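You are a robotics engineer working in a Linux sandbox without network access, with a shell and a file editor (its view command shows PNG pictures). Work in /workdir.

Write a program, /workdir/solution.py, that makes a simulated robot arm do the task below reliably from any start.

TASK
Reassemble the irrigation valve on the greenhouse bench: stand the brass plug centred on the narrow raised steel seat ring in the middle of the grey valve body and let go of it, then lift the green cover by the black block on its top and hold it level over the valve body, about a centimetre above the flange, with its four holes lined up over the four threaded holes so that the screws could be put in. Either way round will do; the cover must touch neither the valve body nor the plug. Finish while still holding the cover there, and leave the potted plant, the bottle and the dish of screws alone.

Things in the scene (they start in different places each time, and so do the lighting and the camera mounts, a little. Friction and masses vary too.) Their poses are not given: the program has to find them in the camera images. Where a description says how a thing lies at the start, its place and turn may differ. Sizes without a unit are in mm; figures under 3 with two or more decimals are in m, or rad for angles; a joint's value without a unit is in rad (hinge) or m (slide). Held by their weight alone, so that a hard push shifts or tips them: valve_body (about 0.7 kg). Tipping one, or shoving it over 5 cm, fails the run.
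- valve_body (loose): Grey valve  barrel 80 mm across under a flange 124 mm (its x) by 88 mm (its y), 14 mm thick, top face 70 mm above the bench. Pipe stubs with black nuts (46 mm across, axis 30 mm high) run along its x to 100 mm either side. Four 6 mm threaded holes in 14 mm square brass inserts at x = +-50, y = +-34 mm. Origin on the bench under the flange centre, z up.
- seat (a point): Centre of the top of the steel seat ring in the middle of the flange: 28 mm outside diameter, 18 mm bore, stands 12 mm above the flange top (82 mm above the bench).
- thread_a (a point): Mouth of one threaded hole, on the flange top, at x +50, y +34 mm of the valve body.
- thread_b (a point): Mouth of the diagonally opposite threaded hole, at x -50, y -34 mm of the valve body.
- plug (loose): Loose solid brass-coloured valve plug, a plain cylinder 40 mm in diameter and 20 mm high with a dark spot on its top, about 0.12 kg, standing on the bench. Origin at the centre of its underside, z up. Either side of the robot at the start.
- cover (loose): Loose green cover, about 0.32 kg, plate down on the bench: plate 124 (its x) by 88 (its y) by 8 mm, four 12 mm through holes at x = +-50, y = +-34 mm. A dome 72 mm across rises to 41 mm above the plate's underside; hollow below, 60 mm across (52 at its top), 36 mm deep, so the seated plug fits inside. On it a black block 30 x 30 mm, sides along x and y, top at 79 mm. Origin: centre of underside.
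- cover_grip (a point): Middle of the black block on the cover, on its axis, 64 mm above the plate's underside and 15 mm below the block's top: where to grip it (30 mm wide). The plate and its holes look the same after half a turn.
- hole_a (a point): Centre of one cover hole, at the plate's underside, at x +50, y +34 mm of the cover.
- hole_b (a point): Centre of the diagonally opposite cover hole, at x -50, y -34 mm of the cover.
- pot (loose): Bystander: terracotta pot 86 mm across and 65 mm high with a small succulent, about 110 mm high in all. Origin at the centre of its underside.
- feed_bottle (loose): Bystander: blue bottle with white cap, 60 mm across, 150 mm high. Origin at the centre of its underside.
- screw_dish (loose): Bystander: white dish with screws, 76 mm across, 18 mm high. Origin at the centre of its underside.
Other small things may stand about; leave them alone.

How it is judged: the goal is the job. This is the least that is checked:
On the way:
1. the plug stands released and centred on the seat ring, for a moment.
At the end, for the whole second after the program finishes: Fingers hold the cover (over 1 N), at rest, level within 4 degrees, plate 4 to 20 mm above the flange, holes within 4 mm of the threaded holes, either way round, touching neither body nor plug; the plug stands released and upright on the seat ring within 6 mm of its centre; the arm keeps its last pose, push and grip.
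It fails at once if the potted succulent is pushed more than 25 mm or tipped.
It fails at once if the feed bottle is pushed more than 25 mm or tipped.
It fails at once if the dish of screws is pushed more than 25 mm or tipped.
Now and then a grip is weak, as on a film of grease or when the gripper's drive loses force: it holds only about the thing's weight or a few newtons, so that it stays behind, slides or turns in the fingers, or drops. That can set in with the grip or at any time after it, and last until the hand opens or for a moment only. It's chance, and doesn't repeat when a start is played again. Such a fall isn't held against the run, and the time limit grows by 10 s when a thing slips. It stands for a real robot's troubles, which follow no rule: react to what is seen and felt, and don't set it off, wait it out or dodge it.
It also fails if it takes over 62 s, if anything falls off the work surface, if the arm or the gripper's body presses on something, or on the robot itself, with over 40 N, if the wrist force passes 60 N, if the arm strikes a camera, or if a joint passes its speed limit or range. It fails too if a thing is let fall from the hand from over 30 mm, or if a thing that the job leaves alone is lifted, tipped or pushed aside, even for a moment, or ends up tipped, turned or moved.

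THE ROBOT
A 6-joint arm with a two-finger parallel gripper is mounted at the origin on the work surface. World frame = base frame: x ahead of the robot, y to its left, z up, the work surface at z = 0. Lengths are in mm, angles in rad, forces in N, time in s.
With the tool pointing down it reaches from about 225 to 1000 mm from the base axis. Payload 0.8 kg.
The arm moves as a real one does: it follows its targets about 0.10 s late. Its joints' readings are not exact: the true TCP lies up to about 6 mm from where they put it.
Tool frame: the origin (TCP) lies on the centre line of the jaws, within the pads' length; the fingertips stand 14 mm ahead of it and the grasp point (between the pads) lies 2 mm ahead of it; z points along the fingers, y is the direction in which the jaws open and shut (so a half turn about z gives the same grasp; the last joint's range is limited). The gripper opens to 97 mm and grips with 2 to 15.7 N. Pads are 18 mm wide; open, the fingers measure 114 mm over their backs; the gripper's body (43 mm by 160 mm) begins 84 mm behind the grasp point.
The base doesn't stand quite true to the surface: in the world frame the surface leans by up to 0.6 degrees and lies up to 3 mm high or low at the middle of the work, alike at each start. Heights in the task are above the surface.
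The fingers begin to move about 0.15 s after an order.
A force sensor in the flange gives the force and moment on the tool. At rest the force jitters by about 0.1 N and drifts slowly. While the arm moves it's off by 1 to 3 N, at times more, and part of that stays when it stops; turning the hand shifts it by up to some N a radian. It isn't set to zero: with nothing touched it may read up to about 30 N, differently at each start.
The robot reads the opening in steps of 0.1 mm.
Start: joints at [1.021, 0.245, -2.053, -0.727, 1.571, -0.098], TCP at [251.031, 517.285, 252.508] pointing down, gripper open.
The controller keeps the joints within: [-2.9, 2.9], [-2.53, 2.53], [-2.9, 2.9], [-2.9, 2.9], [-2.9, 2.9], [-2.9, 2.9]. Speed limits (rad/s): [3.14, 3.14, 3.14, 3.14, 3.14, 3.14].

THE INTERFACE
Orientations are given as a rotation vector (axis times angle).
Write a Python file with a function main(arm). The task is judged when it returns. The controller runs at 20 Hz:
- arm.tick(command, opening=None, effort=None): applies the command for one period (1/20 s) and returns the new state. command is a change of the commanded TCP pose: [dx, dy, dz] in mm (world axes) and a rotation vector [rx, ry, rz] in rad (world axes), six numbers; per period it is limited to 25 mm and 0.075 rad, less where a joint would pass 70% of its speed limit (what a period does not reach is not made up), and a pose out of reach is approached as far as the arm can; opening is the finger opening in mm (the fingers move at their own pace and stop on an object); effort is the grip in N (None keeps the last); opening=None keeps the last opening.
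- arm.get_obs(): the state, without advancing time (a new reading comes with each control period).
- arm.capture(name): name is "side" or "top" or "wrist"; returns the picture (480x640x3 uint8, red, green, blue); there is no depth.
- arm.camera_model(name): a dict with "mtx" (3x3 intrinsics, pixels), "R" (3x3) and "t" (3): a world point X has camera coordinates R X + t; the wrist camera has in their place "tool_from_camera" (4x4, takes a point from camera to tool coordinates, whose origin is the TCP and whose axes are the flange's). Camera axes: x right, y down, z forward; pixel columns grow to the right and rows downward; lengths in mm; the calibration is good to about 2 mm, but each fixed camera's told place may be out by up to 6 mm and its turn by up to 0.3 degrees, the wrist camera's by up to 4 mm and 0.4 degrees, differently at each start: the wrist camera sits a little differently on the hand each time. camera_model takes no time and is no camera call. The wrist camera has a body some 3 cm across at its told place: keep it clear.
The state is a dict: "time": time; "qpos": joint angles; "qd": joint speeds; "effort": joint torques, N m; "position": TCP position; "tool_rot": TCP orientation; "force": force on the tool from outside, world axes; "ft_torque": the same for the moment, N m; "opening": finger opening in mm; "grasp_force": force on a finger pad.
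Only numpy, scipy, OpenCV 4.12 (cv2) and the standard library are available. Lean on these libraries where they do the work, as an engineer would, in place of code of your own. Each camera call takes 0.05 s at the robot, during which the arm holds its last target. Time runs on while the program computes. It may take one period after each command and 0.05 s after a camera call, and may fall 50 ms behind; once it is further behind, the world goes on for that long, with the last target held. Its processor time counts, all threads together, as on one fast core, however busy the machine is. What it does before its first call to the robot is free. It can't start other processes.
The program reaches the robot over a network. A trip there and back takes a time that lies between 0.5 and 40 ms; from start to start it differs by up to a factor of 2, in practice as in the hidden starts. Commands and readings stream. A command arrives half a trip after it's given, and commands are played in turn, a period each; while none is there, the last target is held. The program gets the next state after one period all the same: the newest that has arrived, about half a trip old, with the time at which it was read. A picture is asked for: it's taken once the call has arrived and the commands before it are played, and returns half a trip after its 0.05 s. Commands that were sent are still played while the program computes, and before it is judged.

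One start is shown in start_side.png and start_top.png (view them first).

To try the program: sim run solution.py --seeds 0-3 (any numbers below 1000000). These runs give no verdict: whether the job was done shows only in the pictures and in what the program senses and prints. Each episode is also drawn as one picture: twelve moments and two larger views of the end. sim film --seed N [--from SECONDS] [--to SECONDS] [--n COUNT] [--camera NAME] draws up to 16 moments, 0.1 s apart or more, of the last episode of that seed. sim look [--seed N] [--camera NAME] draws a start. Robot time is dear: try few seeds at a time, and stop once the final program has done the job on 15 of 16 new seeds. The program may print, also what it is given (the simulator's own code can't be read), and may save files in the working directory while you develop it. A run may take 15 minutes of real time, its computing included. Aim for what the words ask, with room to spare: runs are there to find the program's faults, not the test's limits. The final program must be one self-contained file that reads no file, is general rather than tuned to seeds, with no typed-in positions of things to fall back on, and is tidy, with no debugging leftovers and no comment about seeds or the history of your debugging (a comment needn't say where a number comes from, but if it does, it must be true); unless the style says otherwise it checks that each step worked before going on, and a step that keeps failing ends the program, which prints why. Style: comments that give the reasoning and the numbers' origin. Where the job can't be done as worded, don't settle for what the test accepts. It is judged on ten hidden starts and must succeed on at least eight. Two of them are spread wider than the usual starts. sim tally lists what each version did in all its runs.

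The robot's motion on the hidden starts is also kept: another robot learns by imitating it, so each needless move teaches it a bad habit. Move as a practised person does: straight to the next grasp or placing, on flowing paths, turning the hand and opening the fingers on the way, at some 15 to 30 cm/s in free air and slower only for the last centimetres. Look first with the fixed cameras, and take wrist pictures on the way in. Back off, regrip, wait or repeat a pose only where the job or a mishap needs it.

```bash
cd /workdir; ls -la; sim --help; nproc; python3 -c "import cv2,scipy,numpy;print(cv2.__version__,scipy.__version__,numpy.__version__)"
```

View /workdir/start_side.png

View /workdir/start_top.png

```text
total 928
drwxr-xr-x  3 agent agent   4096 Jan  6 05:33 .
drwxr-xr-x 23 root  root    4096 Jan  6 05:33 ..
drwxr-xr-x  2 agent agent   4096 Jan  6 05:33 pics
-rw-r--r--  1 agent agent 461413 Jan  1  1970 start_side.png
-rw-r--r--  1 agent agent 473701 Jan  1  1970 start_top.png
usage: sim [-h] {run,look,film,tally} ...

positional arguments:
  {run,look,film,tally}

options:
  -h, --help            show this help message and exit
4
4.12.0 1.16.1 2.3.5
```

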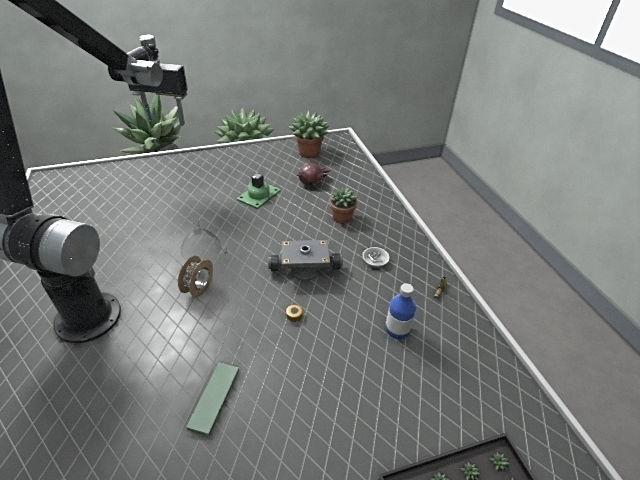

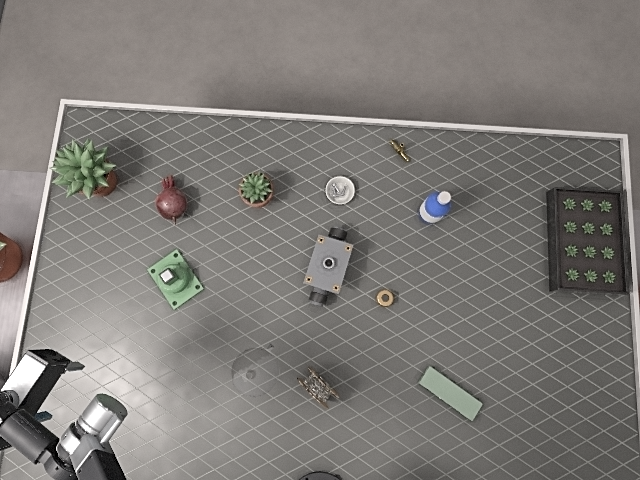

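```bash
cd /workdir; sim run --help; sim look --help; sim film --help; sim tally --help; ls pics; for s in 1 2 3 4 5 6; do sim look --seed $s --camera top; done; sim look --seed 1 --camera wrist
```

```text
usage: sim run [-h] [--seeds SEEDS] [--film] program

positional arguments:
  program

options:
  -h, --help     show this help message and exit
  --seeds SEEDS
  --film
usage: sim look [-h] [--seed SEED] [--camera CAMERA]

options:
  -h, --help       show this help message and exit
  --seed SEED
  --camera CAMERA
usage: sim film [-h] [--seed SEED] [--from START] [--to STOP] [--n N]
                [--camera CAMERA]

options:
  -h, --help       show this help message and exit
  --seed SEED
  --from START
  --to STOP
  --n N
  --camera CAMERA
usage: sim tally [-h] [program]

positional arguments:
  program

options:
  -h, --help  show this help message and exit
picture: /workdir/pics/look_1.png
picture: /workdir/pics/look_2.png
picture: /workdir/pics/look_3.png
picture: /workdir/pics/look_4.png
picture: /workdir/pics/look_5.png
picture: /workdir/pics/look_6.png
picture: /workdir/pics/look_7.png
```

```bash
cd /workdir; python3 -c "
import cv2,numpy as np
I=[cv2.imread(f'pics/look_{i}.png') for i in range(1,8)]
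print([i.shape for i in I])
cv2.imwrite('m.png',np.vstack([np.hstack(I[:3]),np.hstack(I[3:6])]))"
```

View /workdir/m.png

View /workdir/pics/look_7.png

```text
[(480, 640, 3), (480, 640, 3), (480, 640, 3), (480, 640, 3), (480, 640, 3), (480, 640, 3), (480, 640, 3)]
```

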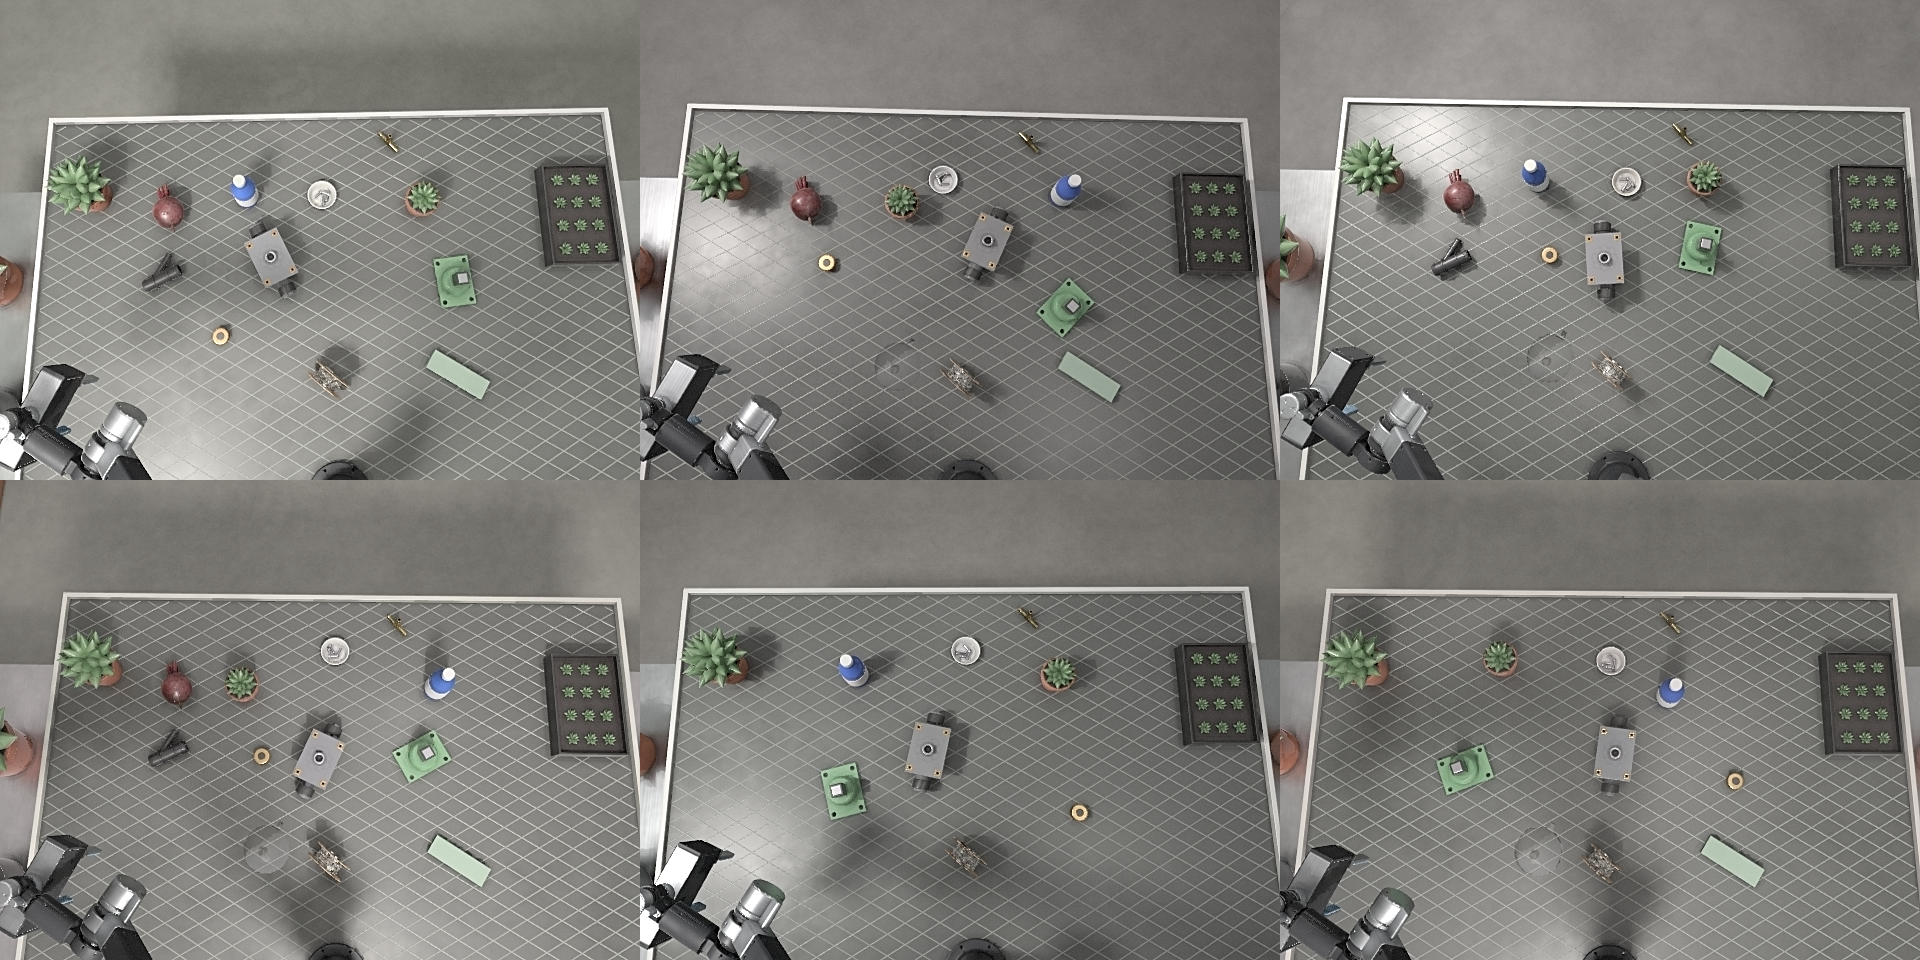

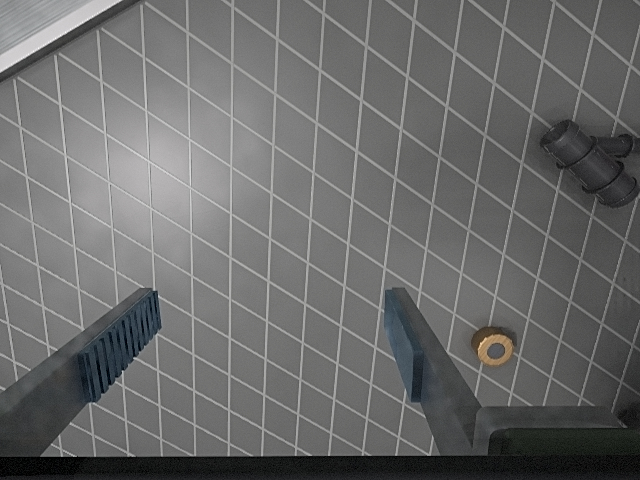

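```bash
cd /workdir; mkdir -p d; cat > probe.py <<'E'
import numpy as np, pickle, time
def main(arm):
    np.set_printoptions(precision=3,suppress=True)
    o=arm.get_obs(); print(o)
    D={}
    for c in ('top','side','wrist'):
        m=arm.camera_model(c); print(c,m); D[c]=(arm.capture(c),m); print(arm.get_obs()['time'])
    pickle.dump(D,open('d/p%d.pkl'%int(time.time()*1000),'wb'))
E
sim run probe.py --seeds 0; ls d
```

```text
seed 0: ran (1.55 s)
  peaks (forces smoothed over 0.04 s; joint_speed as a share of its limit): {'wrist_N': 0.01, 'joint_speed': 0.0}
  printed:
    {'time': 0.0, 'qpos': array([ 1.021,  0.246, -2.053, -0.726,  1.571, -0.098]), 'qd': array([ 0.002, -0.001, -0.003, -0.002, -0.003,  0.   ]), 'effort': array([  0.119, -13.475,  10.013,  -1.531,  -0.004,   0.016]), 'position': array([250.795, 516.885, 251.751]), 'tool_rot': array([ 2.662,  1.667, -0.003]), 'force': array([ 3.171,  5.937, -9.934]), 'ft_torque': array([ 0.143, -0.183, -0.062]), 'grasp_force': 0.0, 'opening': 96.55199999999999}
    top {'mtx': array([[477.43 ,   0.   , 317.595],
           [  0.   , 477.43 , 235.369],
           [  0.   ,   0.   ,   1.   ]]), 'R': array([[-0.007, -1.   ,  0.008],
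           [-0.982,  0.006, -0.191],
           [ 0.191, -0.009, -0.982]]), 't': array([  36.555,  610.326, 1102.135])}
    0.0667
    side {'mtx': array([[426.862,   0.   , 316.254],
           [  0.   , 426.862, 238.628],
           [  0.   ,   0.   ,   1.   ]]), 'R': array([[ 0.947, -0.32 ,  0.012],
           [-0.201, -0.625, -0.755],
           [ 0.249,  0.713, -0.656]]), 't': array([-566.498,  200.685, 1012.838])}
    0.15
    wrist {'mtx': array([[380.367,   0.   , 320.534],
           [  0.   , 380.367, 240.173],
           [  0.   ,   0.   ,   1.   ]]), 'tool_from_camera': array([[  -0.001,   -0.969,   -0.248,   67.459],
           [   1.   ,   -0.001,    0.   ,   18.124],
           [  -0.   ,   -0.248,    0.969, -139.006],
           [   0.   ,    0.   ,    0.   ,    1.   ]])}
    0.2333
1 run
p1799213680593.pkl
```

```bash
cd /workdir; cat > probe.py <<'E'
import numpy as np, pickle, time
def main(arm):
    D={}
    for c in ('top','side'):
        D[c]=(arm.capture(c),arm.camera_model(c))
    pickle.dump(D,open('d/p%d.pkl'%int(time.time()*1000),'wb'))
E
sim run probe.py --seeds 1-11 | grep -c ran; cat > v.py <<'E'
import pickle,glob,cv2,numpy as np
def rect(img,m,z,s=1.5):
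    K,R,t=m['mtx'],m['R'],m['t']
    H=K@np.c_[R[:,0],R[:,1],R[:,2]*z+t]@np.array([[0,-s,850],[-s,0,600],[0,0,1.]])
    return cv2.warpPerspective(img,H,(int(1200/s),int(650/s)),flags=cv2.INTER_CUBIC|cv2.WARP_INVERSE_MAP)
F=sorted(glob.glob('d/p*.pkl'))
I=[rect(*pickle.load(open(f,'rb'))['top'],20,1.8)[...,::-1] for f in F]
cv2.imwrite('m.png',np.vstack([np.hstack(I[i:i+3]) for i in range(0,12,3)]))
I=[pickle.load(open(f,'rb'))['side'][0][100:400,100:520,::-1] for f in F]
cv2.imwrite('m2.png',np.vstack([np.hstack(I[i:i+4]) for i in range(0,12,4)]))
E
python3 v.py
```

View /workdir/m.png

View /workdir/m2.png

```text
11
```

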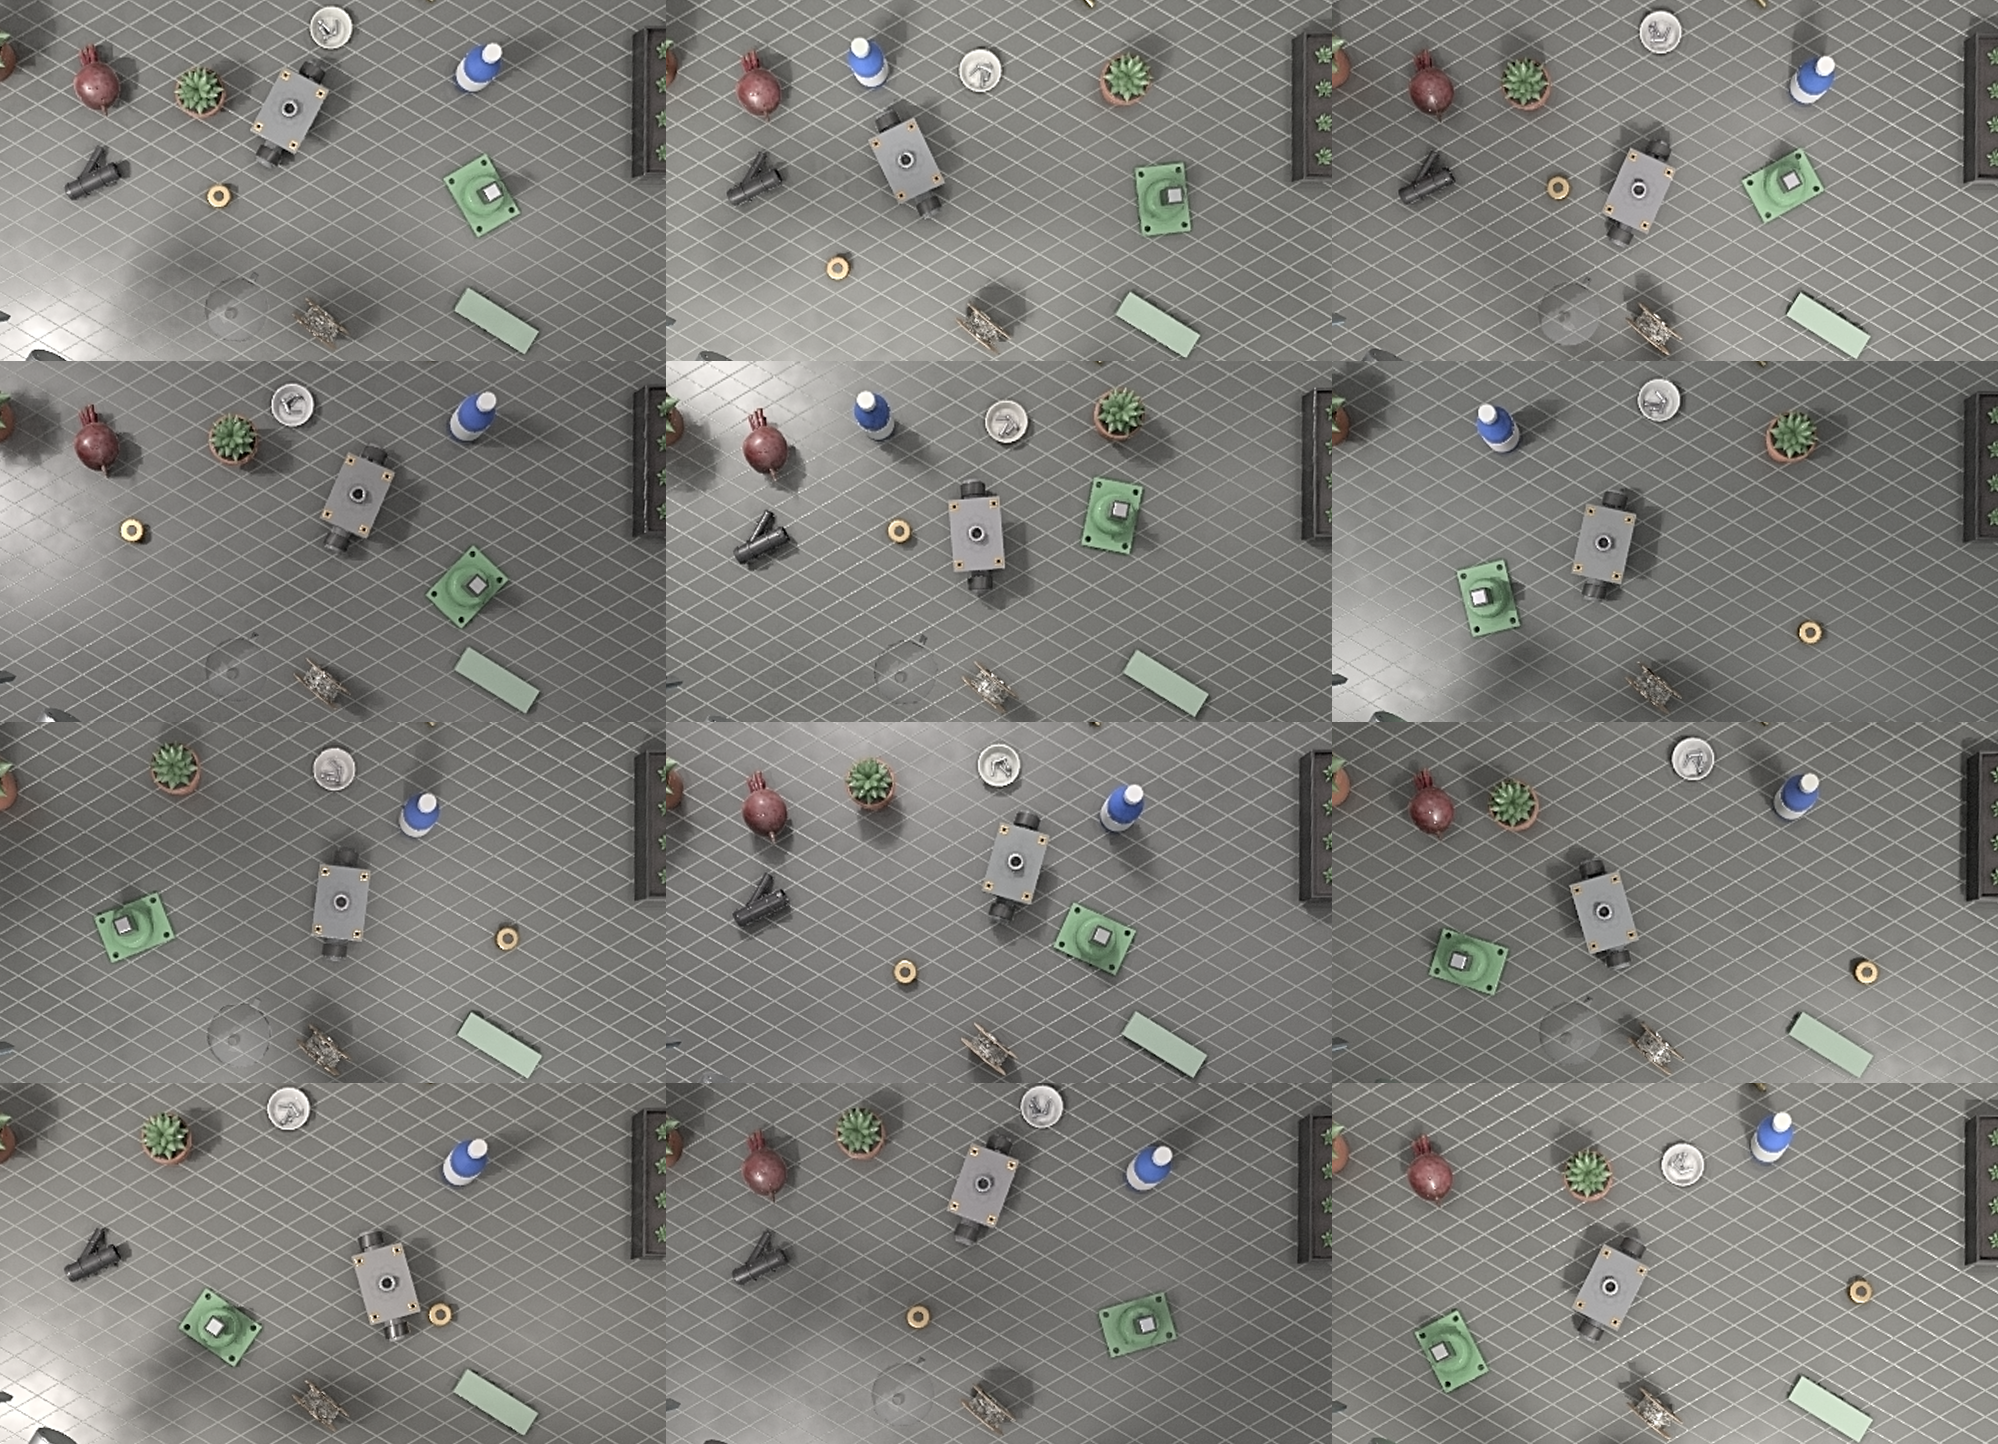

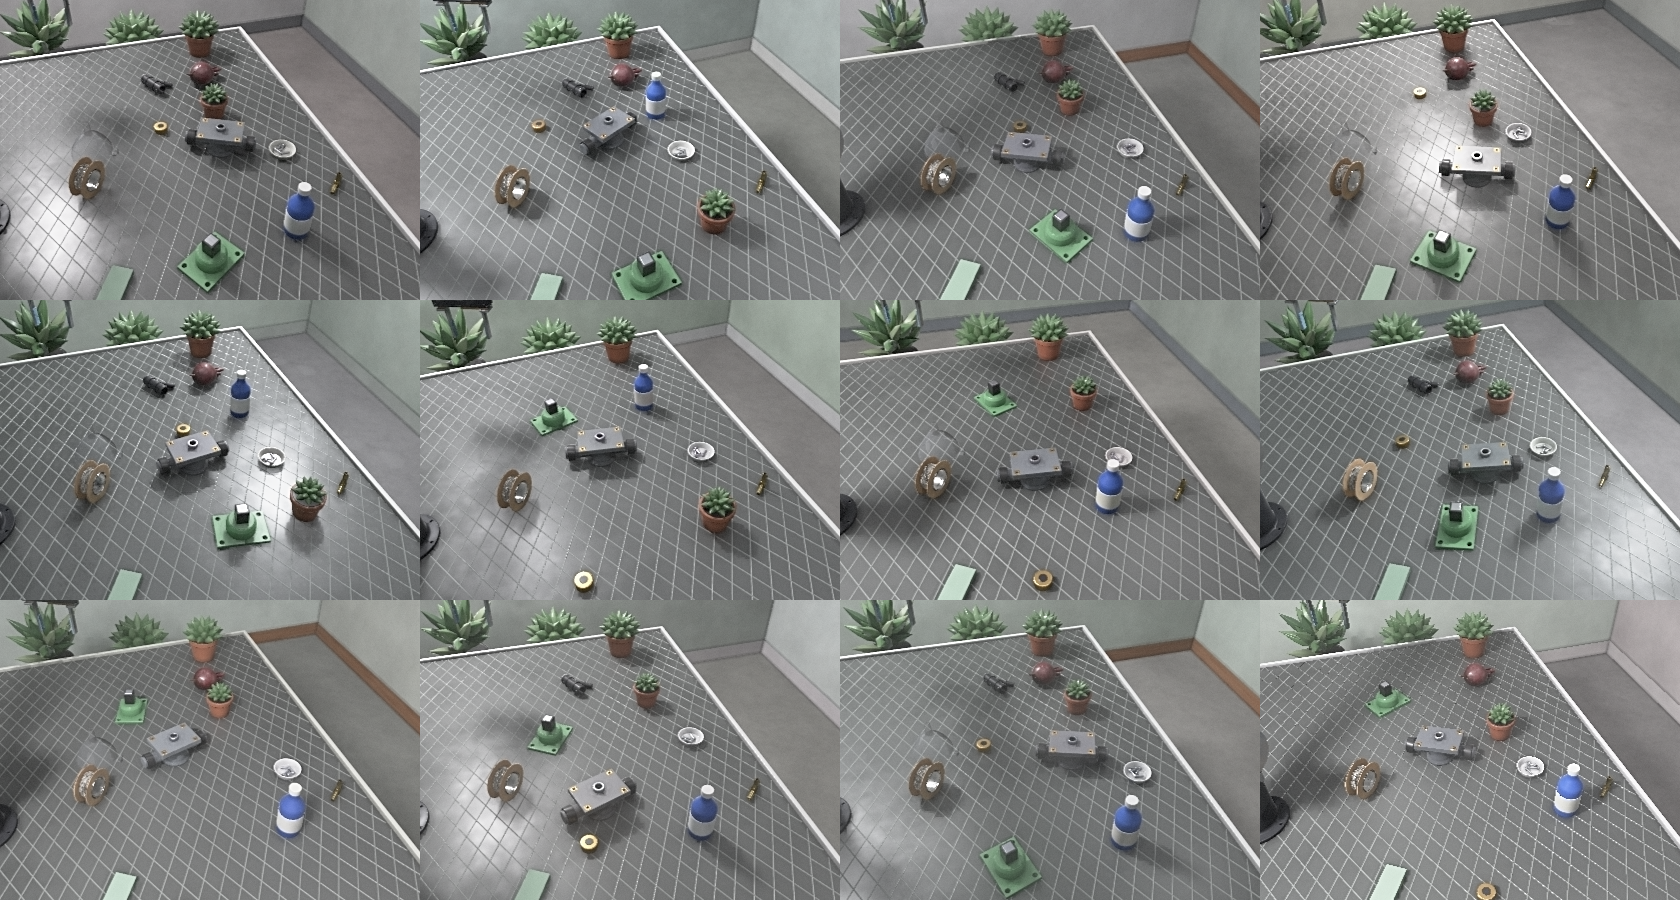

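```bash
cd /workdir; cat > v.py <<'E'
import pickle,glob,cv2,numpy as np
F=sorted(glob.glob('d/p*.pkl'))
def rect(img,m,z,s=1.5):
    K,R,t=m['mtx'],m['R'],m['t']
    H=K@np.c_[R[:,0],R[:,1],R[:,2]*z+t]@np.array([[0,-s,850],[-s,0,600],[0,0,1.]])
    return cv2.warpPerspective(img,H,(int(1200/s),int(650/s)),flags=cv2.INTER_CUBIC|cv2.WARP_INVERSE_MAP)
O=[]
for f in [F[0],F[3],F[6]]:
    im=rect(*pickle.load(open(f,'rb'))['top'],70,1.8).astype(np.float32)
    r,g,b=cv2.split(im); s=r+g+b+30
    br=np.minimum(r-b,2.2*(g-b))/s
    gr=(g-np.maximum(r,b))/s
    O.append(np.hstack([im[...,::-1],cv2.cvtColor(br*1000,8),cv2.cvtColor(gr*1500,8)]))
cv2.imwrite('m.png',np.clip(np.vstack(O),0,255))
E
python3 v.py
```

View /workdir/m.png

```text
[ WARN:0@0.205] global loadsave.cpp:1063 imwrite_ Unsupported depth image for selected encoder is fallbacked to CV_8U.
```

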